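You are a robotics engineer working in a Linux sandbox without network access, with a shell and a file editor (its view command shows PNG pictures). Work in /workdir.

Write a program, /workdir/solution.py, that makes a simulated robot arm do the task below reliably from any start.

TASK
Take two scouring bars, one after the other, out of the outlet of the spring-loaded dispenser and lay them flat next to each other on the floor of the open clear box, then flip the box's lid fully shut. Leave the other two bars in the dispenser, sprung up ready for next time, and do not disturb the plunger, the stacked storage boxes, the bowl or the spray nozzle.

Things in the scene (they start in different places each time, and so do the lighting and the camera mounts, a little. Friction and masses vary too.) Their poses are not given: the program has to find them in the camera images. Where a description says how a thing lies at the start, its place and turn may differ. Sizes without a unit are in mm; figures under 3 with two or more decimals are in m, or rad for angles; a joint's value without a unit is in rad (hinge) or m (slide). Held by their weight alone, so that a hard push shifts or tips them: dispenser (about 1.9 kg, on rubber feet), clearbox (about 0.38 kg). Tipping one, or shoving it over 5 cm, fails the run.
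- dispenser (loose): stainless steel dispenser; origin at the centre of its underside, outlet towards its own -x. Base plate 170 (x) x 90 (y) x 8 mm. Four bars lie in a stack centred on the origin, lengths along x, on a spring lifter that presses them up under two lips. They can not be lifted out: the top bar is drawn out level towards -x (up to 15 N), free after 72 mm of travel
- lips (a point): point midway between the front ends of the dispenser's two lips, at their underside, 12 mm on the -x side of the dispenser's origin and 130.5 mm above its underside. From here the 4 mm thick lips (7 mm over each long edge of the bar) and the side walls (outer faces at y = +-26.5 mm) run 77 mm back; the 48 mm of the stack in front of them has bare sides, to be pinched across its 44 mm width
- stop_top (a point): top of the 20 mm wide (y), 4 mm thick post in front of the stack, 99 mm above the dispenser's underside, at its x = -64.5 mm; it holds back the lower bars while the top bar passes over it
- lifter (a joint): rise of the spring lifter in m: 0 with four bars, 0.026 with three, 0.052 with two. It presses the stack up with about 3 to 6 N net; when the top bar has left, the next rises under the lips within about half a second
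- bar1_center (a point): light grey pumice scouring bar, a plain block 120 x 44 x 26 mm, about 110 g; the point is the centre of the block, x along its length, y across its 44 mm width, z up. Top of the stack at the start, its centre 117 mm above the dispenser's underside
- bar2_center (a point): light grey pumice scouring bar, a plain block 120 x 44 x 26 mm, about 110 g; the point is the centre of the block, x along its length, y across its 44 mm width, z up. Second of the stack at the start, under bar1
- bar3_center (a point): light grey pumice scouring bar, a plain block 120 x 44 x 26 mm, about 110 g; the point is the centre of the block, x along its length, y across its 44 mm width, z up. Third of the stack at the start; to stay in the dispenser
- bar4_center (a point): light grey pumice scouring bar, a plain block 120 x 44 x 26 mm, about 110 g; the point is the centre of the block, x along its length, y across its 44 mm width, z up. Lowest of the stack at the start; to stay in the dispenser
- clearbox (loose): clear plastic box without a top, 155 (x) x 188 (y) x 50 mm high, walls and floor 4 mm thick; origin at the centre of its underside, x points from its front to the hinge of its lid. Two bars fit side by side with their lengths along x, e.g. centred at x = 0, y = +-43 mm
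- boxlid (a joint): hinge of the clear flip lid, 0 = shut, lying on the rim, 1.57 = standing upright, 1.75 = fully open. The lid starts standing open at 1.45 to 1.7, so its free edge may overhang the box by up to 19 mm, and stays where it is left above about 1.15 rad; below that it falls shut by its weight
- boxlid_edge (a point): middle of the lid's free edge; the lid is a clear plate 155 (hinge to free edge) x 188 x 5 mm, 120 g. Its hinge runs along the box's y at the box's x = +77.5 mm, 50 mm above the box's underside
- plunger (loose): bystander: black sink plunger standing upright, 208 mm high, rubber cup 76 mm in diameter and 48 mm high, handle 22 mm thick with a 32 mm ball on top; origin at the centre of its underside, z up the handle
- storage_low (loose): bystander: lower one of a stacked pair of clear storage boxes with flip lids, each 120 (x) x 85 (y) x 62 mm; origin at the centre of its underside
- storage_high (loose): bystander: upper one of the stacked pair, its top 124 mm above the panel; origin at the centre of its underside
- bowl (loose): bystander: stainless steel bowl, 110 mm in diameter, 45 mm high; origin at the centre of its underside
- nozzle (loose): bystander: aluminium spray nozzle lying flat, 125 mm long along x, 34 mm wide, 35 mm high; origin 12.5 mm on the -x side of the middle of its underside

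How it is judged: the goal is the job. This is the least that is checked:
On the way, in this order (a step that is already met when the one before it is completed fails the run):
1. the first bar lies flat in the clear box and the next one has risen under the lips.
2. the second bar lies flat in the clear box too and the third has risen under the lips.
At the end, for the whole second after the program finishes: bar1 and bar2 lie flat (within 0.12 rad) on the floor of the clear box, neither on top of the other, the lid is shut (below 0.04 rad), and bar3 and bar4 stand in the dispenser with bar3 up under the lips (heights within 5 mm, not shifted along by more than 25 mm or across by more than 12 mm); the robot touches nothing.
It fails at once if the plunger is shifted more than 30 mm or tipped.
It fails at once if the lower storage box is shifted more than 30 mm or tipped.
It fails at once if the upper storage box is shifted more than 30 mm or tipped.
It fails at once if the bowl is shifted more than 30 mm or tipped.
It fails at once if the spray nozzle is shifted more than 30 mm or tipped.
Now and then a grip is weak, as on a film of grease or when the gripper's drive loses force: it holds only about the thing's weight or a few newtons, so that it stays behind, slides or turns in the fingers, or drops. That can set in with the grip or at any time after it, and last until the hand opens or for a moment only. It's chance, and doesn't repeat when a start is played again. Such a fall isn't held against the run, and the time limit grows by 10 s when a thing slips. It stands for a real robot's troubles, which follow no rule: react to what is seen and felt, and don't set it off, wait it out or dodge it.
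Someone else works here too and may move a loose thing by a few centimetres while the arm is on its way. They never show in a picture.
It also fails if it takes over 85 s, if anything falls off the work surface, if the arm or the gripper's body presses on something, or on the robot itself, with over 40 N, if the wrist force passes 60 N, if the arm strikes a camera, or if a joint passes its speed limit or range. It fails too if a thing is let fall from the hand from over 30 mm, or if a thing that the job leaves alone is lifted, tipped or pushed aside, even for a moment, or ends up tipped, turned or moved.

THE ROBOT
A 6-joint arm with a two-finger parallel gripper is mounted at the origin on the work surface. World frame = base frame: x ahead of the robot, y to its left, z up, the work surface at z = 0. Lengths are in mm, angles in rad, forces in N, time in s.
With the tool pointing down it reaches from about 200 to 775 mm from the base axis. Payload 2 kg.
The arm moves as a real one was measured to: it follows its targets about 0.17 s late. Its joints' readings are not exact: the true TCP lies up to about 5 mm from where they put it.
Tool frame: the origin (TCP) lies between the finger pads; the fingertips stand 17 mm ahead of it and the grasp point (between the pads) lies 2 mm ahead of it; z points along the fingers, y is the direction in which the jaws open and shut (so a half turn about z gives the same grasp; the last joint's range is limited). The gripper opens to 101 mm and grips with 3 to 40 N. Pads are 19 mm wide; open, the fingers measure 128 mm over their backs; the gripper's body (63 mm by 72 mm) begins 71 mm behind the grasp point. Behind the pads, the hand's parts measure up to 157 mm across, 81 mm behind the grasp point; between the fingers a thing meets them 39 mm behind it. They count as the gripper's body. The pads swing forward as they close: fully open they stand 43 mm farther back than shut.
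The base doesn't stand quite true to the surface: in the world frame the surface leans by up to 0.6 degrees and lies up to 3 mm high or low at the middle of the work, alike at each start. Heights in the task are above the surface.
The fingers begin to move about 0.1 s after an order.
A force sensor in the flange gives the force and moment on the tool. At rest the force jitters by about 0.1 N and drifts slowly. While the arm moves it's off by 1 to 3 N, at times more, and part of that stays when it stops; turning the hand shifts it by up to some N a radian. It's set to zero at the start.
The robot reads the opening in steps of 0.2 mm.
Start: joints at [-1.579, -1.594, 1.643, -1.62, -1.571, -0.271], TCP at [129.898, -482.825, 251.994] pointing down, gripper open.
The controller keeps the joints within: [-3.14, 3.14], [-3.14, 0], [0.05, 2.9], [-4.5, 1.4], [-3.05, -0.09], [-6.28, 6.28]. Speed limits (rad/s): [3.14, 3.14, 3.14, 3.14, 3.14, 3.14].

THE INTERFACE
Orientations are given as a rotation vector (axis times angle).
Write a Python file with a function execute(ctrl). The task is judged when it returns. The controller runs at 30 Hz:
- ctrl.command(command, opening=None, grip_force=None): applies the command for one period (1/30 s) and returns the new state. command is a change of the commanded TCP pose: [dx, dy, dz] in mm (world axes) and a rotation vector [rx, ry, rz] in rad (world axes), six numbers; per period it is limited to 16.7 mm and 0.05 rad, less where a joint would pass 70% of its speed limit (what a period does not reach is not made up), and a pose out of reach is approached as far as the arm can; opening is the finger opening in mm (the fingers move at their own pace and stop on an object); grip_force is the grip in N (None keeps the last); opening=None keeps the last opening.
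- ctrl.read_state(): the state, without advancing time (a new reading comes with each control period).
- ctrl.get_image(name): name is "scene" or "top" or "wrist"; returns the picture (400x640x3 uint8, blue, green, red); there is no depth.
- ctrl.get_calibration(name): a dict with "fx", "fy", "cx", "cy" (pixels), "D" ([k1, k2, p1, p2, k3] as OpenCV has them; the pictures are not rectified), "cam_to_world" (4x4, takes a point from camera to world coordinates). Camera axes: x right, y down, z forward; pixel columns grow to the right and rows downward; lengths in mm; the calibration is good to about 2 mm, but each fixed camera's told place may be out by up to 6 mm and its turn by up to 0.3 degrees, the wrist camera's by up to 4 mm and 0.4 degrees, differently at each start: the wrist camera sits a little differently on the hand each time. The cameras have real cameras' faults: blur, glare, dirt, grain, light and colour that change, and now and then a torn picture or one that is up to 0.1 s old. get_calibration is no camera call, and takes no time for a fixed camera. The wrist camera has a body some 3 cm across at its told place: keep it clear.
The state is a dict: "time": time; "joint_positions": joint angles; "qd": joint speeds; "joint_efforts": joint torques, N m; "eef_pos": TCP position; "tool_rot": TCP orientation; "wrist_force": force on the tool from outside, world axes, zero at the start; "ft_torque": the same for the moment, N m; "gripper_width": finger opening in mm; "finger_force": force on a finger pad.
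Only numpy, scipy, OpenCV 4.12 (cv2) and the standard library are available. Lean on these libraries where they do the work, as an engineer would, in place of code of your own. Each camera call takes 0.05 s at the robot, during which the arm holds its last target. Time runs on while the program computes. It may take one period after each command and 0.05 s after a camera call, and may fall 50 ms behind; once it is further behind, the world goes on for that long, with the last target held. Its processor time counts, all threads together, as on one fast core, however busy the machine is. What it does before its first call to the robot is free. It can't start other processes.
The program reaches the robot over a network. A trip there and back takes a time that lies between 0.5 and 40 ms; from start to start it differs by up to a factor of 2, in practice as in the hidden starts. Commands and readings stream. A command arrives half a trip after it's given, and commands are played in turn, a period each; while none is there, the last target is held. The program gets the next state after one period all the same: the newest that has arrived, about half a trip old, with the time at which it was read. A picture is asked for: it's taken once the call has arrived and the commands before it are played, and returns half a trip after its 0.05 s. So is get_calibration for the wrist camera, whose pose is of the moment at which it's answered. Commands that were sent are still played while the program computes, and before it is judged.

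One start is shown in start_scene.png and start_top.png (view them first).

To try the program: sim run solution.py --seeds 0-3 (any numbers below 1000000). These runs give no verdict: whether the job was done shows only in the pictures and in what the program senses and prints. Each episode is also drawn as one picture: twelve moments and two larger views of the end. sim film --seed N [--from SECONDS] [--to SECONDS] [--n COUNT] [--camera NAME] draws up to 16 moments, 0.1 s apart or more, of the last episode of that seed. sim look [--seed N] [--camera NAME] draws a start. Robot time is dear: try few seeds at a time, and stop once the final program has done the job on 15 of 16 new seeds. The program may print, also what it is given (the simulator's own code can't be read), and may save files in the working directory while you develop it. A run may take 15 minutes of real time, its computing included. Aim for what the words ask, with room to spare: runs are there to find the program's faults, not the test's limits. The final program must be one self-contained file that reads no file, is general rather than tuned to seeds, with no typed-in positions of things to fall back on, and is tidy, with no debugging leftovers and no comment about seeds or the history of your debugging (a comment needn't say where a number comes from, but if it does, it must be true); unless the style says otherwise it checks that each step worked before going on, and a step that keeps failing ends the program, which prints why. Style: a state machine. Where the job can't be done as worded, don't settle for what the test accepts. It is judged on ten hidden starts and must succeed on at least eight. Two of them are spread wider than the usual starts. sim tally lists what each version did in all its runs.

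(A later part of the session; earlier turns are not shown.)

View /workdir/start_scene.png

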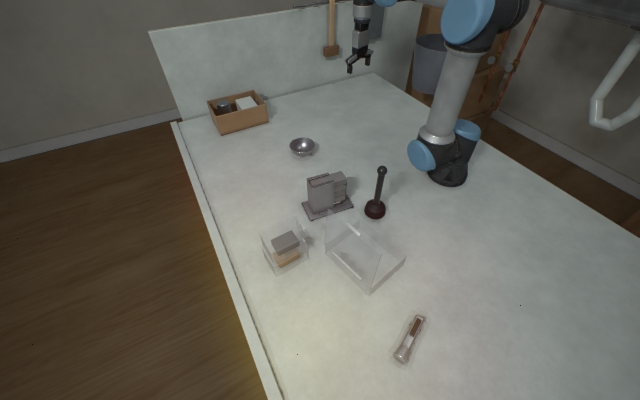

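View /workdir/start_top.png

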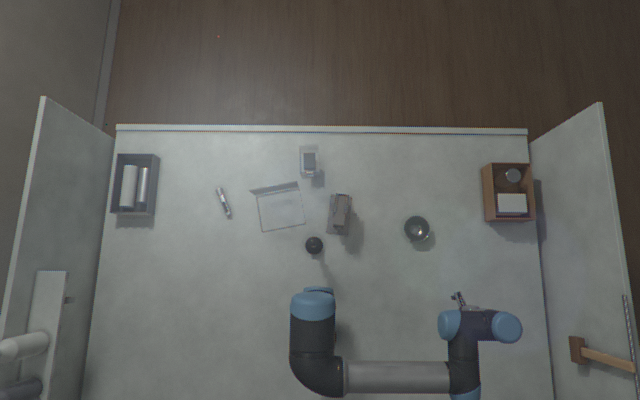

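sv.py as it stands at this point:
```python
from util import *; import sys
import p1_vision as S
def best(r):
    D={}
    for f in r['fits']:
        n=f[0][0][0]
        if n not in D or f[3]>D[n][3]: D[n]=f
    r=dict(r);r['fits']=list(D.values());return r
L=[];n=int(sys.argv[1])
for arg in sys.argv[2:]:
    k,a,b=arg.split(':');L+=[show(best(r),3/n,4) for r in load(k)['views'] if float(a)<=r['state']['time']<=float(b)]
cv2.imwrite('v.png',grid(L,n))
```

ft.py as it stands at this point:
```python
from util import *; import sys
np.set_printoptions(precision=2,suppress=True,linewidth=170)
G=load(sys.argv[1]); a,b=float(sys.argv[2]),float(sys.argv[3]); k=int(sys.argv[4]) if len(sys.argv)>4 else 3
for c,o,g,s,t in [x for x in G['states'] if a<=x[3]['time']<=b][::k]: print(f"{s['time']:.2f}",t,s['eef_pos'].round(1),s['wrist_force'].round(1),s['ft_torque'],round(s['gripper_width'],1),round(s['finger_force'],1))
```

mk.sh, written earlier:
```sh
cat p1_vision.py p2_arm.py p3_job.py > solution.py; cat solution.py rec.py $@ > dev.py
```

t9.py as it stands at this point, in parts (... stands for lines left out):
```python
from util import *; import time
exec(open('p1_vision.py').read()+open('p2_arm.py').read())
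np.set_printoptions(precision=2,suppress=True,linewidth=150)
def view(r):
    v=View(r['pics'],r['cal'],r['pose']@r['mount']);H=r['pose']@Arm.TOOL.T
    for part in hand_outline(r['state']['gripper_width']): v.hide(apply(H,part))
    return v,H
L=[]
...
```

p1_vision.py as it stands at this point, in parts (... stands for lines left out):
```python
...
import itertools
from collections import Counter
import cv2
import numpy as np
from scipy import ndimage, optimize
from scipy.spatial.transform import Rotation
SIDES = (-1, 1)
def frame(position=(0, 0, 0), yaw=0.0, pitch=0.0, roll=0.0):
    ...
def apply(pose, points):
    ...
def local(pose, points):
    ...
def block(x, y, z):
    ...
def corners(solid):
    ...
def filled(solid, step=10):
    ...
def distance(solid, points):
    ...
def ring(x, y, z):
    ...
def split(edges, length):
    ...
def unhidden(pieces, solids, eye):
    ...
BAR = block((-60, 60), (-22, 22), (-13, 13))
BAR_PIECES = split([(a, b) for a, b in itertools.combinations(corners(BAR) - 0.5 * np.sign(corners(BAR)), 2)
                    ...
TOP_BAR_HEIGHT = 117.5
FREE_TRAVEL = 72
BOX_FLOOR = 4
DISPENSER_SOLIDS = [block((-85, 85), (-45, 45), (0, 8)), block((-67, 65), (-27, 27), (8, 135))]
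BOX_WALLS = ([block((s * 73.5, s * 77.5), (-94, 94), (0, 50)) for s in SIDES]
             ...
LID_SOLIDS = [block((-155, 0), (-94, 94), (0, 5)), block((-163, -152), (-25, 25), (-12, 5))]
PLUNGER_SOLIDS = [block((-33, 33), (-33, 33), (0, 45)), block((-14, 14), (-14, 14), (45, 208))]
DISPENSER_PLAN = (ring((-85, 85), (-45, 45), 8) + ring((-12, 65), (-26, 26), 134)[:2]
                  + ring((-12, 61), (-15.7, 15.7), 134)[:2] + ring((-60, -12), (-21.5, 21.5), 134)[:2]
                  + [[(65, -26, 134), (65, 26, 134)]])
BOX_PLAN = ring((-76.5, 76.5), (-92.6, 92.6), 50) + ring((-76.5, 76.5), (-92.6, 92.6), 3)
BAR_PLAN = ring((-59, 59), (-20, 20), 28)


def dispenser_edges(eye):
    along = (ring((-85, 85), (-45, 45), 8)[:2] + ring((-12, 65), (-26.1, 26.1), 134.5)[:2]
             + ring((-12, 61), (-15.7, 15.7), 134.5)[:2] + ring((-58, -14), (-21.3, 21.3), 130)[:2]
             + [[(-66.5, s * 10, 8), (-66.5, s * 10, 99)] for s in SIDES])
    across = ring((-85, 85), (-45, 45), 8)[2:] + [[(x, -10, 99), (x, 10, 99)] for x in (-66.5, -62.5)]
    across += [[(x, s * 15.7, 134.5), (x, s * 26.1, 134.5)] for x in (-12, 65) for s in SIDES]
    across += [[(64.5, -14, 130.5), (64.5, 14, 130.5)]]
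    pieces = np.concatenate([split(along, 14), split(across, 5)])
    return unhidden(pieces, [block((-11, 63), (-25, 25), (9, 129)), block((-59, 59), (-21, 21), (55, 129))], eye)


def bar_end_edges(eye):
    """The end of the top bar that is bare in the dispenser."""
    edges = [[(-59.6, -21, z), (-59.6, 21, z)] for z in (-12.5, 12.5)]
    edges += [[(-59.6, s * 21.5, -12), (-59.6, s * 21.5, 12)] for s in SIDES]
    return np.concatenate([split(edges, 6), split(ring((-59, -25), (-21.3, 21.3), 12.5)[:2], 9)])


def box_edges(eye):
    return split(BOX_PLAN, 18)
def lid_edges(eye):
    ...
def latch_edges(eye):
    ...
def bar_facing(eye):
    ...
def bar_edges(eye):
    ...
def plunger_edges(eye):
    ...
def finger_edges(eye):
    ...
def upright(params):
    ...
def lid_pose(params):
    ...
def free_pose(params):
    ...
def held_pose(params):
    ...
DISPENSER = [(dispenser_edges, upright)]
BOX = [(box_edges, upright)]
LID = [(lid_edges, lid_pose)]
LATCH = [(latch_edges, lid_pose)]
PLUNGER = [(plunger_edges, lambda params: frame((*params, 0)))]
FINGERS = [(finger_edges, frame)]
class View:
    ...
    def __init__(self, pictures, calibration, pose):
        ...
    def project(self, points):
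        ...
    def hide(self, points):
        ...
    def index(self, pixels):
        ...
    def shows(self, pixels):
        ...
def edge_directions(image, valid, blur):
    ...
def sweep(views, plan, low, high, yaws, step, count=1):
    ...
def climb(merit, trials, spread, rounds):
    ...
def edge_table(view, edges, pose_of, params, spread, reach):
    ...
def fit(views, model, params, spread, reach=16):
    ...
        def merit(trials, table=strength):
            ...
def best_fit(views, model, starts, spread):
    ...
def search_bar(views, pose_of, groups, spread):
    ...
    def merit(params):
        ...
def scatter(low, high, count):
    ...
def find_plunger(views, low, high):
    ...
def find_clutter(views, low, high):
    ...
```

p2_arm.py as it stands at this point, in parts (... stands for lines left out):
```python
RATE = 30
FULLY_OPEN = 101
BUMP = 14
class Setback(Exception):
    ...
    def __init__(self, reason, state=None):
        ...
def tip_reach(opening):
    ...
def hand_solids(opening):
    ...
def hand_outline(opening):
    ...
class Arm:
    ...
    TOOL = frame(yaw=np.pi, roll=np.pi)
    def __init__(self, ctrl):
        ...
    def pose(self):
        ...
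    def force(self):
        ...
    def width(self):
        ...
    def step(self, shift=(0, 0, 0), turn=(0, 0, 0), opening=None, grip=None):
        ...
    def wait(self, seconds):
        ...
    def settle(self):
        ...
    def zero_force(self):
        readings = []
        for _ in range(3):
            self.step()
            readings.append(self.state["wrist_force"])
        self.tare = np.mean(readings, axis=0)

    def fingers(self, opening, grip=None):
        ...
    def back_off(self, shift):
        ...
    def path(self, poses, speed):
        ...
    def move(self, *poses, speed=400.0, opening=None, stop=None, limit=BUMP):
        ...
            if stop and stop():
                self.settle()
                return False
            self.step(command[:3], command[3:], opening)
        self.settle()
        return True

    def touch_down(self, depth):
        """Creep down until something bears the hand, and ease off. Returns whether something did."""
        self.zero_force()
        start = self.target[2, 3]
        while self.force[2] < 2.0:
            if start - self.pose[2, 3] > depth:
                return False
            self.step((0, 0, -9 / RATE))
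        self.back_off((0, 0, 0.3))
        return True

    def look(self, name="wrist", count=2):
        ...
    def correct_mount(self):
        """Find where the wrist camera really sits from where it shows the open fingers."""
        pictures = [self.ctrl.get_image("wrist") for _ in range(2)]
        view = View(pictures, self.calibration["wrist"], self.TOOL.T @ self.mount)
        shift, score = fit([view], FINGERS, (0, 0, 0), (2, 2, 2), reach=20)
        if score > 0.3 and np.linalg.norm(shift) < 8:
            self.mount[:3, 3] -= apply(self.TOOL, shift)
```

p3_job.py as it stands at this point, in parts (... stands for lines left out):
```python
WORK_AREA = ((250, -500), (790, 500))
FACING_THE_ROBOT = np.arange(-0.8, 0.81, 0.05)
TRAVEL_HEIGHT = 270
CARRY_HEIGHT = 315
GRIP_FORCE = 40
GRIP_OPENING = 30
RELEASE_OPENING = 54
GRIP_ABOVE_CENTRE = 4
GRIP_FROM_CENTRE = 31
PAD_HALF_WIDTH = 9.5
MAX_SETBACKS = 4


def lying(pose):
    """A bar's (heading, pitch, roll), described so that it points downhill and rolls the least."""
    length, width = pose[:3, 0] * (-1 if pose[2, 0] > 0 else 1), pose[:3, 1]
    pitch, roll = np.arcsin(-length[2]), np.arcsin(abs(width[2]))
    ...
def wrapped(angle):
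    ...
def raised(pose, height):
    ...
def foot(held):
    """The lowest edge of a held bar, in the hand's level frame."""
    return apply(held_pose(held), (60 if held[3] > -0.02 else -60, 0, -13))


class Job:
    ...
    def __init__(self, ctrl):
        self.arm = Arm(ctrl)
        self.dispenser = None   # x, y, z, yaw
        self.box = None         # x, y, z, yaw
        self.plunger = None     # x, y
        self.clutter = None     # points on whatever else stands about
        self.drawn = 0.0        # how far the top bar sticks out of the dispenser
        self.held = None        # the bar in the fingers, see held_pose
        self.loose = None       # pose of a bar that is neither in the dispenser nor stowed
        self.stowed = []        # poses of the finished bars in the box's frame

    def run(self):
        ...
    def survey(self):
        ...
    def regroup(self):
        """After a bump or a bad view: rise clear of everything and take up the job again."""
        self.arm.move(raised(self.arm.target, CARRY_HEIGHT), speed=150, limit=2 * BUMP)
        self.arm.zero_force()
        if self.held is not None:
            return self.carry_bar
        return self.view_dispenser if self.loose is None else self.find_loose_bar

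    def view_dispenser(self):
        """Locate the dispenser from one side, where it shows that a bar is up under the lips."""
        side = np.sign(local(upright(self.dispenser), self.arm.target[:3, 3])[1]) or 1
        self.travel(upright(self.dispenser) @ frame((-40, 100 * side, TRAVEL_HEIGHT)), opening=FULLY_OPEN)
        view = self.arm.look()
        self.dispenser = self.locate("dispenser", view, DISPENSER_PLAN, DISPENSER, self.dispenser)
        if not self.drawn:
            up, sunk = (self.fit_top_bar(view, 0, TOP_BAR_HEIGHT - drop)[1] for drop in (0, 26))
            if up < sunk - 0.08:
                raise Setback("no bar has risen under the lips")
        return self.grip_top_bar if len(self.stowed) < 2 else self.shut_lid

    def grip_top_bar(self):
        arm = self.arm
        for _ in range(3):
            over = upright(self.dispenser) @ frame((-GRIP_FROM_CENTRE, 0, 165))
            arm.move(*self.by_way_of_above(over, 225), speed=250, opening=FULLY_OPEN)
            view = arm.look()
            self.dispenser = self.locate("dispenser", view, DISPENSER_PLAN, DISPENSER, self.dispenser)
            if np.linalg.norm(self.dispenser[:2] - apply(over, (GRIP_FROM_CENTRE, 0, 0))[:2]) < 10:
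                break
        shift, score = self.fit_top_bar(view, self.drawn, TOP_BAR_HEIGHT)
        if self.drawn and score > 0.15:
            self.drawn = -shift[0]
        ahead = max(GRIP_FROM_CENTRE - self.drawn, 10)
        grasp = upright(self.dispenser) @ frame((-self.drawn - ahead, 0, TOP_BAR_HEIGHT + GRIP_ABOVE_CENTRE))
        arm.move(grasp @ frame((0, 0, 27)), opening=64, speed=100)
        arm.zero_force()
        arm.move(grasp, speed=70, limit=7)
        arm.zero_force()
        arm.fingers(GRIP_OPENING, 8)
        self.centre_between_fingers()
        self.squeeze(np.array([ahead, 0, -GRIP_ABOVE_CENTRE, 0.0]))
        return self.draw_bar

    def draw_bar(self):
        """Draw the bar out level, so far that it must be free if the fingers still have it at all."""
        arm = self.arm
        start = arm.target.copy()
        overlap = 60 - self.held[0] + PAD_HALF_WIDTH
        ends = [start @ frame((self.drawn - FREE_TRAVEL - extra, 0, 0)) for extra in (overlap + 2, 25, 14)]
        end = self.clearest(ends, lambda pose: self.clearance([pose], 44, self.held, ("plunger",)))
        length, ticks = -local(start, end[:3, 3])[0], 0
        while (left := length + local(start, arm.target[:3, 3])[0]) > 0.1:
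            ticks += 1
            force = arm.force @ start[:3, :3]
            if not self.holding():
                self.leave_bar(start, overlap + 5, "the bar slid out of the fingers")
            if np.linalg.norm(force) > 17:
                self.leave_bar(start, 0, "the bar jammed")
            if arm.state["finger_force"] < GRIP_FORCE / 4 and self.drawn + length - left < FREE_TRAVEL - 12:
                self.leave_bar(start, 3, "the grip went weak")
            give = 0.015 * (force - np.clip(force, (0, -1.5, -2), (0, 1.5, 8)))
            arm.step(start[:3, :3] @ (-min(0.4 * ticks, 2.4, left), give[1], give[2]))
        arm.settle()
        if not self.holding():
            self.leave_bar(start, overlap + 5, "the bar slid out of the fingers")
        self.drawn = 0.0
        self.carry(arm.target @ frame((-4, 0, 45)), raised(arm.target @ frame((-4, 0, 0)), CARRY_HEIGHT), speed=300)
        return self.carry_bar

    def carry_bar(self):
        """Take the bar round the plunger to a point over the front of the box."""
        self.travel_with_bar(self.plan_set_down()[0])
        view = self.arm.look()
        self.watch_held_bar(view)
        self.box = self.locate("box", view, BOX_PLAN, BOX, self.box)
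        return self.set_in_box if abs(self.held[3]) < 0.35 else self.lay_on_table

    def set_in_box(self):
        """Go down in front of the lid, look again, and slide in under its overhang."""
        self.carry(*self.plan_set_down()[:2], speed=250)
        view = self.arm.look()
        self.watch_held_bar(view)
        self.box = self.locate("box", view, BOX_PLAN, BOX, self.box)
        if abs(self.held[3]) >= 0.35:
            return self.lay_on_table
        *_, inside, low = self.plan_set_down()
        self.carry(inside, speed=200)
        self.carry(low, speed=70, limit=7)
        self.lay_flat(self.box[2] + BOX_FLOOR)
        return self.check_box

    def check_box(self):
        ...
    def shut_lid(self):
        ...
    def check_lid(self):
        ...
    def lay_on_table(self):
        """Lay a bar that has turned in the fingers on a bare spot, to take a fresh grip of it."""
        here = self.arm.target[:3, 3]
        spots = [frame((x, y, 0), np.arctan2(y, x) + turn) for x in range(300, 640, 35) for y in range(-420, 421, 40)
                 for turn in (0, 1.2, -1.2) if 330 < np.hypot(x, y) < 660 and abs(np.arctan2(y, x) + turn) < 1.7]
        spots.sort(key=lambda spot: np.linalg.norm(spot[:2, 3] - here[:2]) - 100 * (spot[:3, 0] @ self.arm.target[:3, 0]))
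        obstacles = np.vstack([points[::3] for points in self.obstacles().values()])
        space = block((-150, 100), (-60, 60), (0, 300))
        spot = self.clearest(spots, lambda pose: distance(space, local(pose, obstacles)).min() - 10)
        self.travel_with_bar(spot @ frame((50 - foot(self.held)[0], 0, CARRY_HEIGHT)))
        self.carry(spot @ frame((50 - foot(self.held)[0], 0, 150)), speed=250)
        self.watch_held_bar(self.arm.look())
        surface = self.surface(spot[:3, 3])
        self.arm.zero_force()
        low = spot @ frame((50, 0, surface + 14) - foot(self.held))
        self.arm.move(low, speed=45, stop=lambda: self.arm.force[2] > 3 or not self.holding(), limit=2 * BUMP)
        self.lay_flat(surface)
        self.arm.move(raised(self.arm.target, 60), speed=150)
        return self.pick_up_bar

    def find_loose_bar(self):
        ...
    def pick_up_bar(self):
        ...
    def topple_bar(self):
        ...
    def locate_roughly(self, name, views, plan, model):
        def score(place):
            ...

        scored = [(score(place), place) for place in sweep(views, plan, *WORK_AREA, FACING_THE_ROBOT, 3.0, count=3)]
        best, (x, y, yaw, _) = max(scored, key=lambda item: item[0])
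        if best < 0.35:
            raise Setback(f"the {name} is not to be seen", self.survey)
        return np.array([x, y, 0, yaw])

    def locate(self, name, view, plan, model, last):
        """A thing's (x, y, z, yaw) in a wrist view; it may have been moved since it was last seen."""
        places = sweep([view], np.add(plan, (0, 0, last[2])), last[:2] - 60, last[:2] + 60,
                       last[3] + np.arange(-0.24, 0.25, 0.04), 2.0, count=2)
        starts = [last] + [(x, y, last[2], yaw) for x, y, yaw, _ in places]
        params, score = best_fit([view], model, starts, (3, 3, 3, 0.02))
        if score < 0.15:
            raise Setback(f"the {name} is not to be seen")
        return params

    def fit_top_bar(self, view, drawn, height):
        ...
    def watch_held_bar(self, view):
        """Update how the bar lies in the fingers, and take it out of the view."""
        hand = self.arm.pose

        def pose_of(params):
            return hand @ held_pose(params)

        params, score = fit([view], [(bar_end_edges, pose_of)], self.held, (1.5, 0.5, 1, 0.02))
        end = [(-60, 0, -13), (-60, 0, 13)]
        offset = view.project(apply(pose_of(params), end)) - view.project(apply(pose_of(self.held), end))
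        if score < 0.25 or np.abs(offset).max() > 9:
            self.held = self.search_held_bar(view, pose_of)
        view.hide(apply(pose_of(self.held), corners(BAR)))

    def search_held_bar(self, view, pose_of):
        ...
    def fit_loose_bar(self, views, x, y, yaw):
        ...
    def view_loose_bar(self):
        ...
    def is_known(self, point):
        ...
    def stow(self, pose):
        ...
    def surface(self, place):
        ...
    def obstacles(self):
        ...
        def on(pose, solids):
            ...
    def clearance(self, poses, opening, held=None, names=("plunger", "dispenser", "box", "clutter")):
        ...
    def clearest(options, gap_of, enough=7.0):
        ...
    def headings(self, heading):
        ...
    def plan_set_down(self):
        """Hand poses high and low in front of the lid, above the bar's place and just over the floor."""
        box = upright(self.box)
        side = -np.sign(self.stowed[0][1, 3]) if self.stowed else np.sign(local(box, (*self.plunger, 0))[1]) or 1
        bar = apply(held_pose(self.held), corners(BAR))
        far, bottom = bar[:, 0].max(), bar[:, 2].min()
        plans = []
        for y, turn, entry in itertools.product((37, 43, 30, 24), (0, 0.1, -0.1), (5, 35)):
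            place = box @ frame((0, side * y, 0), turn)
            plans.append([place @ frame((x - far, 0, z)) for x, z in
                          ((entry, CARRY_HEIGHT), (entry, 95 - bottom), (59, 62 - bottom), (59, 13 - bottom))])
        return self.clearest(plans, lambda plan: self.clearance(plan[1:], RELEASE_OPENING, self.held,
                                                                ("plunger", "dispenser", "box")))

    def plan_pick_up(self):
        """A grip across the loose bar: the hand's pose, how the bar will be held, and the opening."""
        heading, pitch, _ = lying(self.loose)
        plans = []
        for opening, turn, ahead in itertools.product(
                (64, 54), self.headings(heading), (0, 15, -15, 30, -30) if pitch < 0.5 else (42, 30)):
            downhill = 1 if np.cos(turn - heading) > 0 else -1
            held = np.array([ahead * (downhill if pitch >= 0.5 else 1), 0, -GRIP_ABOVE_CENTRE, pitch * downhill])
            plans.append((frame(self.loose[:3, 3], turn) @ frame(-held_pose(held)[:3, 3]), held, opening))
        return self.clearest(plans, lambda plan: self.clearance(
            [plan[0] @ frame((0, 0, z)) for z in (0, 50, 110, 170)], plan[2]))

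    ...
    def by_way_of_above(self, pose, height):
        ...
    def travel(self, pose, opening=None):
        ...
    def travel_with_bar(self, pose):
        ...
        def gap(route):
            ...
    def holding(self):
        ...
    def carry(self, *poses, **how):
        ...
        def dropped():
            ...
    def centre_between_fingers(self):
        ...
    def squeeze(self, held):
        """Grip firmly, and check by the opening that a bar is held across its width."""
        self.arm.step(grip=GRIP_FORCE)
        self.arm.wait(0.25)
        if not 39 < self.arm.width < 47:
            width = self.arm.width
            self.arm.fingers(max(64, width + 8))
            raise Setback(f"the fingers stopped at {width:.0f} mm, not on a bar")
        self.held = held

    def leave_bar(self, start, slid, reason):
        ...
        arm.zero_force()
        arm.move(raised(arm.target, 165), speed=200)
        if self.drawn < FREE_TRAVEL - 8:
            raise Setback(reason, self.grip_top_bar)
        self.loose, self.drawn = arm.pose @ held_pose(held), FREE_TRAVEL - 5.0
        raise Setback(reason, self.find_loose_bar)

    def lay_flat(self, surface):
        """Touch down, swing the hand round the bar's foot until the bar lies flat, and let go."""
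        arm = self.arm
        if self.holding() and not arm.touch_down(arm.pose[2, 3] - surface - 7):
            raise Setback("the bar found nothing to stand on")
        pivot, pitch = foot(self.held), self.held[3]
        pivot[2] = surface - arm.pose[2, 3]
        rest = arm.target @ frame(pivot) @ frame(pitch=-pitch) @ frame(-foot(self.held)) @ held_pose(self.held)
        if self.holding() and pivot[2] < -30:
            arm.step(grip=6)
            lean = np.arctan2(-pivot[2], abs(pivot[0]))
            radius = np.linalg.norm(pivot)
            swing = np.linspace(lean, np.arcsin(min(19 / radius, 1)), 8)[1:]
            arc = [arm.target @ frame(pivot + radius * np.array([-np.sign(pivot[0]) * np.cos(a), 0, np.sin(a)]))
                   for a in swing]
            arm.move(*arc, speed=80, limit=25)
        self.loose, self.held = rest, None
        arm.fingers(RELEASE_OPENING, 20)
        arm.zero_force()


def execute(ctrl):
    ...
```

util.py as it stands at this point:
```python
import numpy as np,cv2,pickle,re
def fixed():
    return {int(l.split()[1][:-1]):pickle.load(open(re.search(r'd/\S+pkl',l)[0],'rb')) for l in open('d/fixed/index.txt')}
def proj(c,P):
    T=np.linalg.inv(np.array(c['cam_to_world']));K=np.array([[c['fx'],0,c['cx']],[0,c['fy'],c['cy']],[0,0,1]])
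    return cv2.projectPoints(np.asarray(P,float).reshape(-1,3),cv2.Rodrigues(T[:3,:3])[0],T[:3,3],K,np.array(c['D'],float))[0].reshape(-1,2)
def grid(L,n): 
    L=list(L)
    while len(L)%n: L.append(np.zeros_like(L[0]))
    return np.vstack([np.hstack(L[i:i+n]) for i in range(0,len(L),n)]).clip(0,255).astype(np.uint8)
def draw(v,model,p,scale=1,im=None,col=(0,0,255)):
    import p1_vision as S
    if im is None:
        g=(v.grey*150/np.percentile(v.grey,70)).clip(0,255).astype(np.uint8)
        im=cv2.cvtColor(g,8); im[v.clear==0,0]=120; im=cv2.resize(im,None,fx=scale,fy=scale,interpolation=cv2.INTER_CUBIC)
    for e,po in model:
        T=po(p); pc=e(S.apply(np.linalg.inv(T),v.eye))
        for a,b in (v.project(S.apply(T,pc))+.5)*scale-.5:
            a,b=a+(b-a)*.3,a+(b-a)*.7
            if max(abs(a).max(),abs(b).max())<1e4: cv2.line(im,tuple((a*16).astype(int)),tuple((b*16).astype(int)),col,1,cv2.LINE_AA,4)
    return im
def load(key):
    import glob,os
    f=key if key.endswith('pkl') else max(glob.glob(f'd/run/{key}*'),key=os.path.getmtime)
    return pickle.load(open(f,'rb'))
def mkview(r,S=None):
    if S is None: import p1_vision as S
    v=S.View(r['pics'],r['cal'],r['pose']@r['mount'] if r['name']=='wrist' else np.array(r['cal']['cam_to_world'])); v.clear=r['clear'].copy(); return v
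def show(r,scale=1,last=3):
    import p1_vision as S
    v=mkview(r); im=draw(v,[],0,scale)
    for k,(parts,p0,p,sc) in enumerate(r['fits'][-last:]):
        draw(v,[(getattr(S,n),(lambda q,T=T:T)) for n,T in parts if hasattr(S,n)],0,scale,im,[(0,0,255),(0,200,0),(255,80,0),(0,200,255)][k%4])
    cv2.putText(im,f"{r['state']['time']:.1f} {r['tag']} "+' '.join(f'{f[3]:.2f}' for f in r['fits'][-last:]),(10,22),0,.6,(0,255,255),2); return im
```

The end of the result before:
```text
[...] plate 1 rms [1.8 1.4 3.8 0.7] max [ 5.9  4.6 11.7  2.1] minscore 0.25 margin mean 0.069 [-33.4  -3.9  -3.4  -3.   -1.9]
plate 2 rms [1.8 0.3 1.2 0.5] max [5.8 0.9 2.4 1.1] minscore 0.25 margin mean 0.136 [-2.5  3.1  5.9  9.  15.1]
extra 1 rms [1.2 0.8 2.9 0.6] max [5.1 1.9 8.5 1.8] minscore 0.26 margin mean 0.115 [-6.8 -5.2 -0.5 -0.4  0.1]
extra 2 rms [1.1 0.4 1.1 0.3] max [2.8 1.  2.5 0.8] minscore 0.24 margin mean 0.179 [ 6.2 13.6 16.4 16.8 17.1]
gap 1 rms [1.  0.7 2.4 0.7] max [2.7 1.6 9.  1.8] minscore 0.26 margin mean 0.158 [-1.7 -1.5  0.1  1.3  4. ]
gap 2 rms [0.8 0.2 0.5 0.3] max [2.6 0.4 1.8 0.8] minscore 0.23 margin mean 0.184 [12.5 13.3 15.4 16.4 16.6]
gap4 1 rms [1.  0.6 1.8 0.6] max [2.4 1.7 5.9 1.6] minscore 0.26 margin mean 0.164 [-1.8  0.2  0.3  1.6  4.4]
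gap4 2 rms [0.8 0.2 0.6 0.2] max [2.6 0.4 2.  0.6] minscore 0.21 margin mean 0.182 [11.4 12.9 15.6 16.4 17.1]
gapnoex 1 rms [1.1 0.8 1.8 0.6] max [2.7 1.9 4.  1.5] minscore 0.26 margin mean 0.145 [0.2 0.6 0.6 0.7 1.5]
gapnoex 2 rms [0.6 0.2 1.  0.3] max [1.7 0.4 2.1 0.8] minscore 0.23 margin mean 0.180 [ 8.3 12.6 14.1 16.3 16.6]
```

```bash
cd /workdir; python3 - <<'E'
s=open('p1_vision.py').read()
a=s.index("def dispenser_edges");b=s.index("def bar_end_edges")
s=s[:a]+'''def dispenser_edges(eye):
    """The short, sharp edges across the top count the most, and the shadowed base plate the least."""
    along = (ring((-12, 65), (-26.1, 26.1), 134.5)[:2] + ring((-12, 61), (-15.7, 15.7), 134.5)[:2]
             + ring((-58, -14), (-21.3, 21.3), 130)[:2])
    across = [[(x, -half, z), (x, half, z)] for x, half, z in
              ((-66.5, 10, 99), (-62.5, 10, 99), (-59.6, 21, 130), (59.5, 14, 130), (64.5, 14, 130.5))]
    for s in SIDES:
        along += [[(x, s * half, low), (x, s * half, high)] for x, half, low, high in
                  ((-66.5, 10, 8, 99), (-59.6, 21.6, 55, 128), (-12, 26.3, 12, 130), (65, 26.3, 12, 130))]
        across += [[(x, s * 15.7, 134.5), (x, s * 26.1, 134.5)] for x in (-12, 65)]
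    pieces = np.concatenate([split(along, 14), split(across, 4), split(ring((-85, 85), (-45, 45), 8), 21)])
    return unhidden(pieces, [block((-11, 64), (-25.5, 25.5), (9, 129)), block((-59, 59), (-21, 21), (55, 129))], eye)


'''+s[b:]
open('p1_vision.py','w').write(s)

s=open('p2_arm.py').read()
s=s.replace("def touch_down(self, depth):","def touch_down(self, depth, speed):").replace("-9 / RATE","-speed / RATE")
open('p2_arm.py','w').write(s)

s=open('p3_job.py').read()
def rep(a,b):
    global s
    assert a in s,a
    s=s.replace(a,b)
def between(a,b,new):
    global s
    i=s.index(a);j=s.index(b,i);s=s[:i]+new+s[j:]
rep('''        self.drawn = 0.0        # how''','''        self.side_view = None   # the latest view of the dispenser from one side
        self.drawn = 0.0        # how''')
rep('''        self.loose = None       #''','''        self.shifted = False    # whether it has moved in them since it was gripped
        self.loose = None       #''')
rep('''        view = self.arm.look()
        self.dispenser = self.locate("dispenser", view, DISPENSER_PLAN, DISPENSER, self.dispenser)
        if not self.drawn:
            up, sunk = (self.fit_top_bar(view, 0,''','''        view = self.side_view = self.arm.look()
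        self.dispenser = self.locate("dispenser", view, DISPENSER_PLAN, DISPENSER, self.dispenser)
        if not self.drawn:
            up, sunk = (self.fit_top_bar(view, 0,''')
between("        for _ in range(3):\n            over","        shift, score",'''        over = upright(self.dispenser) @ frame((-GRIP_FROM_CENTRE, 0, 165))
        arm.move(*self.by_way_of_above(over, 225), speed=250, opening=FULLY_OPEN)
        view, before = arm.look(), self.dispenser
        self.dispenser = self.locate("dispenser", view, DISPENSER_PLAN, DISPENSER, before)
        if np.linalg.norm((self.dispenser - before) * (1, 1, 0, 100)) > 9:
            raise Setback("the dispenser has been moved", self.view_dispenser)
        self.dispenser = best_fit([view, self.side_view], DISPENSER, [before, self.dispenser], (3, 3, 3, 0.02))[0]
''')
between('''        self.carry(*self.plan_set_down()[:2]''','''        return self.check_box''','''        self.carry(*self.plan_set_down()[:3], speed=300)
        view = self.arm.look()
        self.watch_held_bar(view)
        self.box = self.locate("box", view, BOX_PLAN, BOX, self.box, height_spread=0.7)
        if abs(self.held[3]) >= 0.35:
            return self.lay_on_table
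        *_, inside, low = self.plan_set_down()
        self.carry(inside, speed=150, limit=9)
        self.carry(low, speed=80, limit=7)
        self.lay_flat(self.box[2] + BOX_FLOOR, 9)
''')
rep('''def locate(self, name, view, plan, model, last):''','''def locate(self, name, view, plan, model, last, height_spread=3.0):''')
between("        starts = [last] +","            raise Setback(f\"the {name} is not to be seen\")",'''        spread = (3, 3, height_spread, 0.02)
        params, score = best_fit([view], model, [(x, y, last[2], yaw) for x, y, yaw, _ in places], spread)
        unmoved = fit([view], model, last, spread)
        if unmoved[1] > score - 0.02:
            params, score = unmoved
        if score < 0.13:
''')
rep('''            self.held = self.search_held_bar(view, pose_of)''','''            self.held, self.shifted = self.search_held_bar(view, pose_of), True''')
rep('''        self.held = held

''','''        self.held, self.shifted = held, False

''')
between('''        plans = []
        for y, turn, entry''','''        return self.clearest(plans, lambda plan: self.clearance(plan[1:]''','''        hover = BOX_FLOOR + (20 if self.shifted else 8)
        plans = []
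        for y, turn, entry in itertools.product((37, 43, 30, 24), (0, 0.1, -0.1), (5, 28)):
            place = box @ frame((0, side * y, 0), turn)
            stations = ((entry, CARRY_HEIGHT + bottom), (entry, 165), (30, 100), (60, 62), (60, hover))
            plans.append([place @ frame((x - far, 0, z - bottom)) for x, z in stations])
''')
rep('"""Hand poses high and low in front of the lid, above the bar\'s place and just over the floor."""','"""Hand poses that take the bar down in front of the lid, in under it, and to just over the floor."""')
between("        self.arm.zero_force()\n        low = spot","        self.arm.move(raised(self.arm.target, 60)",'''        x, _, z = foot(self.held)
        self.carry(spot @ frame((50 - x, 0, surface + min(25 - z, np.hypot(x, z) + 12))), speed=80, limit=7)
        self.lay_flat(surface, 14)
''')
between("    def lay_flat","        arm.fingers(RELEASE_OPENING",'''    def lay_flat(self, surface, speed):
        """Touch down, swing the hand round the bar's foot until the bar lies flat, and let go."""
        arm = self.arm
        if not arm.touch_down(arm.pose[2, 3] - surface - 8, speed) and self.holding():
            raise Setback("the bar found nothing to stand on")
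        x, _, z = foot(self.held)
        way, height = (1 if self.held[3] > LEVEL_ENOUGH else -1), arm.pose[2, 3] - surface
        radius = max(np.hypot(x, z), height)
        if height < 0.85 * radius:
            x = way * np.sqrt(radius ** 2 - height ** 2)
        pivot = arm.target @ frame((x, 0, -height))
        if self.holding() and height > 30:
            arm.step(grip=6)
            swing = np.linspace(np.arctan2(height, way * x), np.arcsin(19 / radius), 8)[1:]
            arm.move(*(pivot @ frame((-way * radius * np.cos(a), 0, radius * np.sin(a))) for a in swing),
                     speed=80, limit=25)
        self.loose, self.held = pivot @ frame((-way * 60, 0, 13)), None
''')
rep("(60 if held[3] > -0.02 else -60, 0, -13)","(60 if held[3] > LEVEL_ENOUGH else -60, 0, -13)")
rep("MAX_SETBACKS = 4","LEVEL_ENOUGH = -0.1\nMAX_SETBACKS = 4")
rep('GRIP_FORCE / 4','GRIP_FORCE / 2')
open('p3_job.py','w').write(s)
E
cat > fault.py <<'E'
import json as _js
_F={'list':None,'active':None}
def _fault(s,o,g):
    if _F['list'] is None:
        key=str(int(abs(s.c.get_calibration('top')['cam_to_world'][0][3])*1000)); _F['list']=_js.load(open('faults.json')).get(key,[]); _F['o']=101;_F['g']=40
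    if o is not None: _F['o']=o
    if g is not None: _F['g']=g
    if not _LOG['states']: return o,g
    t=_LOG['states'][-1][3]['time']; t0,tag=_LOG['notes'][-1]
    if _F['list'] and not _F['active']:
        f=_F['list'][0]
        if f[0]==tag and t-t0>=f[1] and _F['o']<45: _F['active']=(f[2],t+f[3]);_F['list'].pop(0);print(f'  INJECT {f} at {t:.1f}')
    if _F['active']:
        m,end=_F['active']
        if t>end or _F['o']>45: _F['active']=None; return _F['o'],_F['g']
        return (_F['o'],3) if m=='weak' else (m,_F['g'])
    return o,g
_VERB=True
E
cat > setf.py <<'E'
import json,re,sys
K={int(l.split()[1][:-1]):re.search(r'/(\d+)\.pkl',l)[1] for l in open('d/fixed/index.txt')}
json.dump({K[s]:f for s,f in eval(sys.argv[1]).items()},open('faults.json','w'));print({s:K[s] for s in eval(sys.argv[1])})
E
python3 setf.py "{8:[['carry_bar',0.2,'weak',30]],9:[['carry_bar',0.7,50,.4]],10:[['draw_bar',1.4,'weak',30]]}"; sh mk.sh fault.py; sim run dev.py --seeds 8-10 | tee out.txt
```

```text
{8: '268539', 9: '246982', 10: '273442'}
seed 8: ran (69.26 s, 1.33 s of it while the program computed)
  peaks (forces smoothed over 0.04 s; joint_speed as a share of its limit): {'wrist_N': 15.42, 'joint_speed': 0.57}; upsets: ['clearbox was moved 16 mm at 32.6 s']
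  printed:
      [0.0] survey held None loose None
      [0.0] view_dispenser held None loose None
      [3.9] grip_top_bar held None loose None
      [7.8] draw_bar held [31.  0. -4.  0.] loose None
      [11.2] carry_bar held [31.  0. -4.  0.] loose None
      INJECT ['carry_bar', 0.2, 'weak', 30] at 11.4
      [13.4] held search [31.  0. -4.  0.] -> [ 31.36  -0.37 -11.61   0.51]
      [13.4] lay_on_table held [ 31.36  -0.37 -11.61   0.51] loose None
      option 62 gap 9.4 lay_on_table
      [23.7] pick_up_bar held None loose [ 347.48 -186.69   17.85   -0.49    0.      0.  ]
      [30.5] carry_bar held [ 0.    0.   -4.   -0.01] loose None
      [31.8] set_in_box held [ 0.    0.   -4.   -0.01] loose None
      [36.6] check_box held None loose [ 553.15 -183.01   19.35   -0.08    0.      0.  ]
      [39.0] view_dispenser held None loose None
      [40.8] grip_top_bar held None loose None
      [44.7] draw_bar held [31.  0. -4.  0.] loose None
      [48.0] carry_bar held [31.  0. -4.  0.] loose None
      [50.4] set_in_box held [31.  0. -4.  0.] loose None
      [55.3] check_box held None loose [ 547.08 -258.56   21.43   -0.08    0.      0.  ]
      [57.6] view_dispenser held None loose None
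      [59.5] shut_lid held None loose None
      [65.6] check_lid held None loose None
    Done: two bars lie in the box, the lid is shut and the next bar is up.
    LOG d/run/268539_19909.pkl
seed 9: stopped at 32.76 s: the arm or the gripper's body pressed on something with over 40 N (32.76 s, 2.33 s of it while the program computed)
  peaks (forces smoothed over 0.04 s; joint_speed as a share of its limit): {'wrist_N': 41.68, 'joint_speed': 0.51}; upsets: ['clearbox was moved 22 mm at 19.0 s']
  printed:
      [0.0] survey held None loose None
      [0.0] view_dispenser held None loose None
      [3.2] grip_top_bar held None loose None
      [7.1] draw_bar held [31.  0. -4.  0.] loose None
      [10.5] carry_bar held [31.  0. -4.  0.] loose None
      INJECT ['carry_bar', 0.7, 50, 0.4] at 11.2
    12.1 s, carry_bar: the bar dropped
      [12.1] regroup held None loose [370.51  37.43 311.25  -2.89   0.     0.  ]
      [12.6] find_loose_bar held None loose [370.51  37.43 311.25  -2.89   0.     0.  ]
      [14.9] pick_up_bar held None loose [358.3   66.65  20.52  -1.39   0.03   1.53]
      [14.9] topple_bar held None loose [358.3   66.65  20.52  -1.39   0.03   1.53]
      option 1 gap -4.5 topple_bar
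      [22.0] find_loose_bar held None loose [353.44  89.97  18.94  -1.39   0.02   1.54]
      [25.7] pick_up_bar held None loose [283.17  93.81  34.88   1.66   0.36   0.26]
      option 12 gap 7.4 pick_up_bar
      option 18 gap -0.2 pick_up_bar
seed 10: ran (53.78 s, 1.36 s of it while the program computed)
  peaks (forces smoothed over 0.04 s; joint_speed as a share of its limit): {'wrist_N': 4.86, 'joint_speed': 0.55}
  printed:
      [0.0] survey held None loose None
      [0.0] view_dispenser held None loose None
      [4.1] grip_top_bar held None loose None
      [8.1] draw_bar held [31.  0. -4.  0.] loose None
      INJECT ['draw_bar', 1.4, 'weak', 30] at 9.5
      [11.4] carry_bar held [31.  0. -4.  0.] loose None
      [13.7] held search [31.  0. -4.  0.] -> [33.61 -0.39 -5.43 -0.33]
      [13.7] set_in_box held [33.61 -0.39 -5.43 -0.33] loose None
      [20.3] check_box held None loose [ 549.   -185.56   20.88    0.2     0.      0.  ]
      [22.7] view_dispenser held None loose None
      [24.6] grip_top_bar held None loose None
      [28.7] draw_bar held [31.  0. -4.  0.] loose None
      [32.0] carry_bar held [31.  0. -4.  0.] loose None
      [34.5] set_in_box held [31.  0. -4.  0.] loose None
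      [39.9] check_box held None loose [ 561.73 -260.25   21.37    0.2     0.      0.  ]
      [42.2] view_dispenser held None loose None
      [44.1] shut_lid held None loose None
      [50.1] check_lid held None loose None
    Done: two bars lie in the box, the lid is shut and the next bar is up.
    LOG d/run/273442_19846.pkl
seed 8 drawn, picture: /workdir/pics/film_41_8.png
seed 9 drawn, picture: /workdir/pics/film_41_9.png
seed 10 drawn, picture: /workdir/pics/film_41_10.png
3 run
```

```bash
cd /workdir; python3 sv.py 3 268539:13:32 273442:13:16; sim film --seed 9 --from 11 --to 33 --n 16; sim film --seed 8 --from 12 --to 26 --n 16; python3 ft.py 268539 17 24 5
```

View /workdir/v.png

View /workdir/pics/film_41_9.png

```text
picture: /workdir/pics/part_0_9.png
picture: /workdir/pics/part_1_8.png
17.01 lay_on_table [ 319.3 -171.5  107.4] [ 1.4  6.5 -0.6] [0.03 0.01 0.06] 43.8 3.6
17.18 lay_on_table [ 319.1 -171.4   97.5] [ 1.7  7.  -0.8] [0.02 0.02 0.07] 43.8 3.6
17.34 lay_on_table [ 319.2 -171.4   95.4] [ 1.4  6.6 -0.8] [0.02 0.02 0.06] 43.8 3.6
17.51 lay_on_table [ 319.2 -171.5   95.1] [ 1.3  6.5 -0.8] [0.02 0.02 0.08] 43.8 3.6
17.68 lay_on_table [ 319.2 -171.5   94.7] [ 1.1  6.9 -0.9] [0.02 0.02 0.06] 43.8 3.6
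17.84 lay_on_table [ 319.2 -171.5   92.9] [ 1.6  6.8 -1.3] [0.03 0.02 0.07] 43.8 3.6
18.01 lay_on_table [ 319.2 -171.5   90.7] [ 1.4  6.7 -0.8] [0.03 0.02 0.07] 43.8 3.6
18.18 lay_on_table [ 319.2 -171.5   88.4] [ 1.5  6.8 -0.4] [0.03 0.02 0.08] 43.8 3.6
18.34 lay_on_table [ 319.2 -171.5   86. ] [ 1.2  6.6 -1.2] [0.02 0.02 0.07] 43.8 3.6
18.51 lay_on_table [ 319.2 -171.5   83.7] [ 1.3  6.3 -0.8] [0.03 0.01 0.06] 43.8 3.6
18.68 lay_on_table [ 319.2 -171.5   81.4] [ 1.5  6.3 -1. ] [0.03 0.02 0.07] 43.8 3.6
18.84 lay_on_table [ 319.2 -171.5   79. ] [ 1.1  6.8 -1. ] [0.03 0.01 0.07] 43.8 3.6
19.01 lay_on_table [ 319.2 -171.5   76.7] [ 1.1  6.7 -0.6] [0.04 0.01 0.08] 43.8 3.6
19.18 lay_on_table [ 319.2 -171.5   74.4] [ 1.1  6.6 -0.6] [0.03 0.02 0.05] 43.8 3.6
19.34 lay_on_table [ 319.2 -171.5   72. ] [ 1.4  6.5 -0.7] [0.04 0.02 0.07] 43.8 3.6
19.51 lay_on_table [ 319.2 -171.5   69.7] [ 1.5  6.5 -0.6] [0.03 0.01 0.07] 43.8 3.6
19.68 lay_on_table [ 319.2 -171.5   67.4] [ 1.2  7.  -0.6] [0.03 0.02 0.07] 43.8 3.6
19.84 lay_on_table [ 319.2 -171.5   65.1] [0.8 6.9 0.6] [0.05 0.04 0.07] 43.8 3.7
20.01 lay_on_table [ 319.2 -171.5   62.8] [0.6 6.5 0.4] [0.05 0.04 0.07] 43.8 3.7
20.18 lay_on_table [ 319.2 -171.5   60.4] [0.7 6.5 0.2] [0.04 0.03 0.07] 43.8 3.7
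20.34 lay_on_table [ 319.2 -171.5   58.1] [1.  6.2 0.5] [0.05 0.03 0.06] 43.8 3.7
20.51 lay_on_table [ 319.2 -171.5   55.8] [0.7 6.3 0.1] [0.04 0.03 0.07] 43.8 3.6
20.68 lay_on_table [ 319.2 -171.5   53.4] [ 1.4  6.9 -0.2] [0.05 0.02 0.09] 43.8 3.6
20.84 lay_on_table [ 319.2 -171.5   51.1] [0.9 6.7 0.3] [0.04 0.02 0.08] 43.8 3.6
21.01 lay_on_table [ 319.2 -171.5   48.8] [0.7 6.4 0.9] [0.05 0.02 0.06] 43.8 3.6
21.18 lay_on_table [ 319.2 -171.5   46.4] [1.4 6.3 0. ] [0.04 0.01 0.07] 43.8 3.6
21.34 lay_on_table [ 319.2 -171.5   44.1] [0.7 6.9 0.2] [0.04 0.01 0.07] 43.8 3.6
21.51 lay_on_table [ 319.2 -171.5   41.8] [1.1 6.3 0. ] [0.03 0.02 0.07] 43.8 3.6
21.68 lay_on_table [ 319.2 -171.5   39.4] [ 1.   6.6 -0. ] [0.04 0.01 0.07] 43.8 3.6
21.84 lay_on_table [ 319.2 -171.5   37.1] [1.2 6.6 0.5] [0.04 0.01 0.07] 43.8 3.6
22.01 lay_on_table [ 319.2 -171.5   34.7] [1.5 6.3 0.2] [0.04 0.01 0.07] 43.8 3.6
22.18 lay_on_table [ 319.2 -171.5   32.4] [0.8 6.4 0.2] [0.04 0.01 0.06] 43.8 3.6
22.34 lay_on_table [ 319.2 -171.5   30.1] [ 1.1  6.4 -0.4] [0.04 0.   0.08] 43.8 3.6
22.51 lay_on_table [ 319.2 -171.5   27.8] [ 1.3  7.1 -0.1] [0.04 0.02 0.08] 43.8 3.6
22.68 lay_on_table [ 319.4 -171.9   26. ] [-2.7 10.  20.5] [1.3  1.35 0.09] 43.5 17.8
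22.84 lay_on_table [ 319.2 -171.5   26.4] [1.2 6.1 0.4] [-0.   -0.01  0.06] 53.5 0.0
23.01 lay_on_table [ 319.2 -171.5   26.6] [1.4 6.3 0.3] [ 0.01 -0.01  0.07] 54.0 0.0
23.18 lay_on_table [ 319.1 -171.4   34.1] [ 1.   6.1 -1.2] [0.02 0.01 0.07] 54.0 0.0
23.34 lay_on_table [ 319.5 -171.8   52.2] [ 1.4  6.1 -0. ] [ 0.01 -0.    0.07] 54.0 0.0
23.51 lay_on_table [ 319.3 -171.6   58.9] [ 1.5  6.4 -0.5] [0.02 0.   0.09] 54.0 0.0
23.68 lay_on_table [ 319.2 -171.5   59.8] [ 1.4  6.4 -0.2] [0.02 0.   0.07] 54.0 0.0
23.84 pick_up_bar [ 319.2 -171.5   60.3] [ 1.4  6.1 -0.8] [ 0.03 -0.    0.07] 57.0 0.0
```

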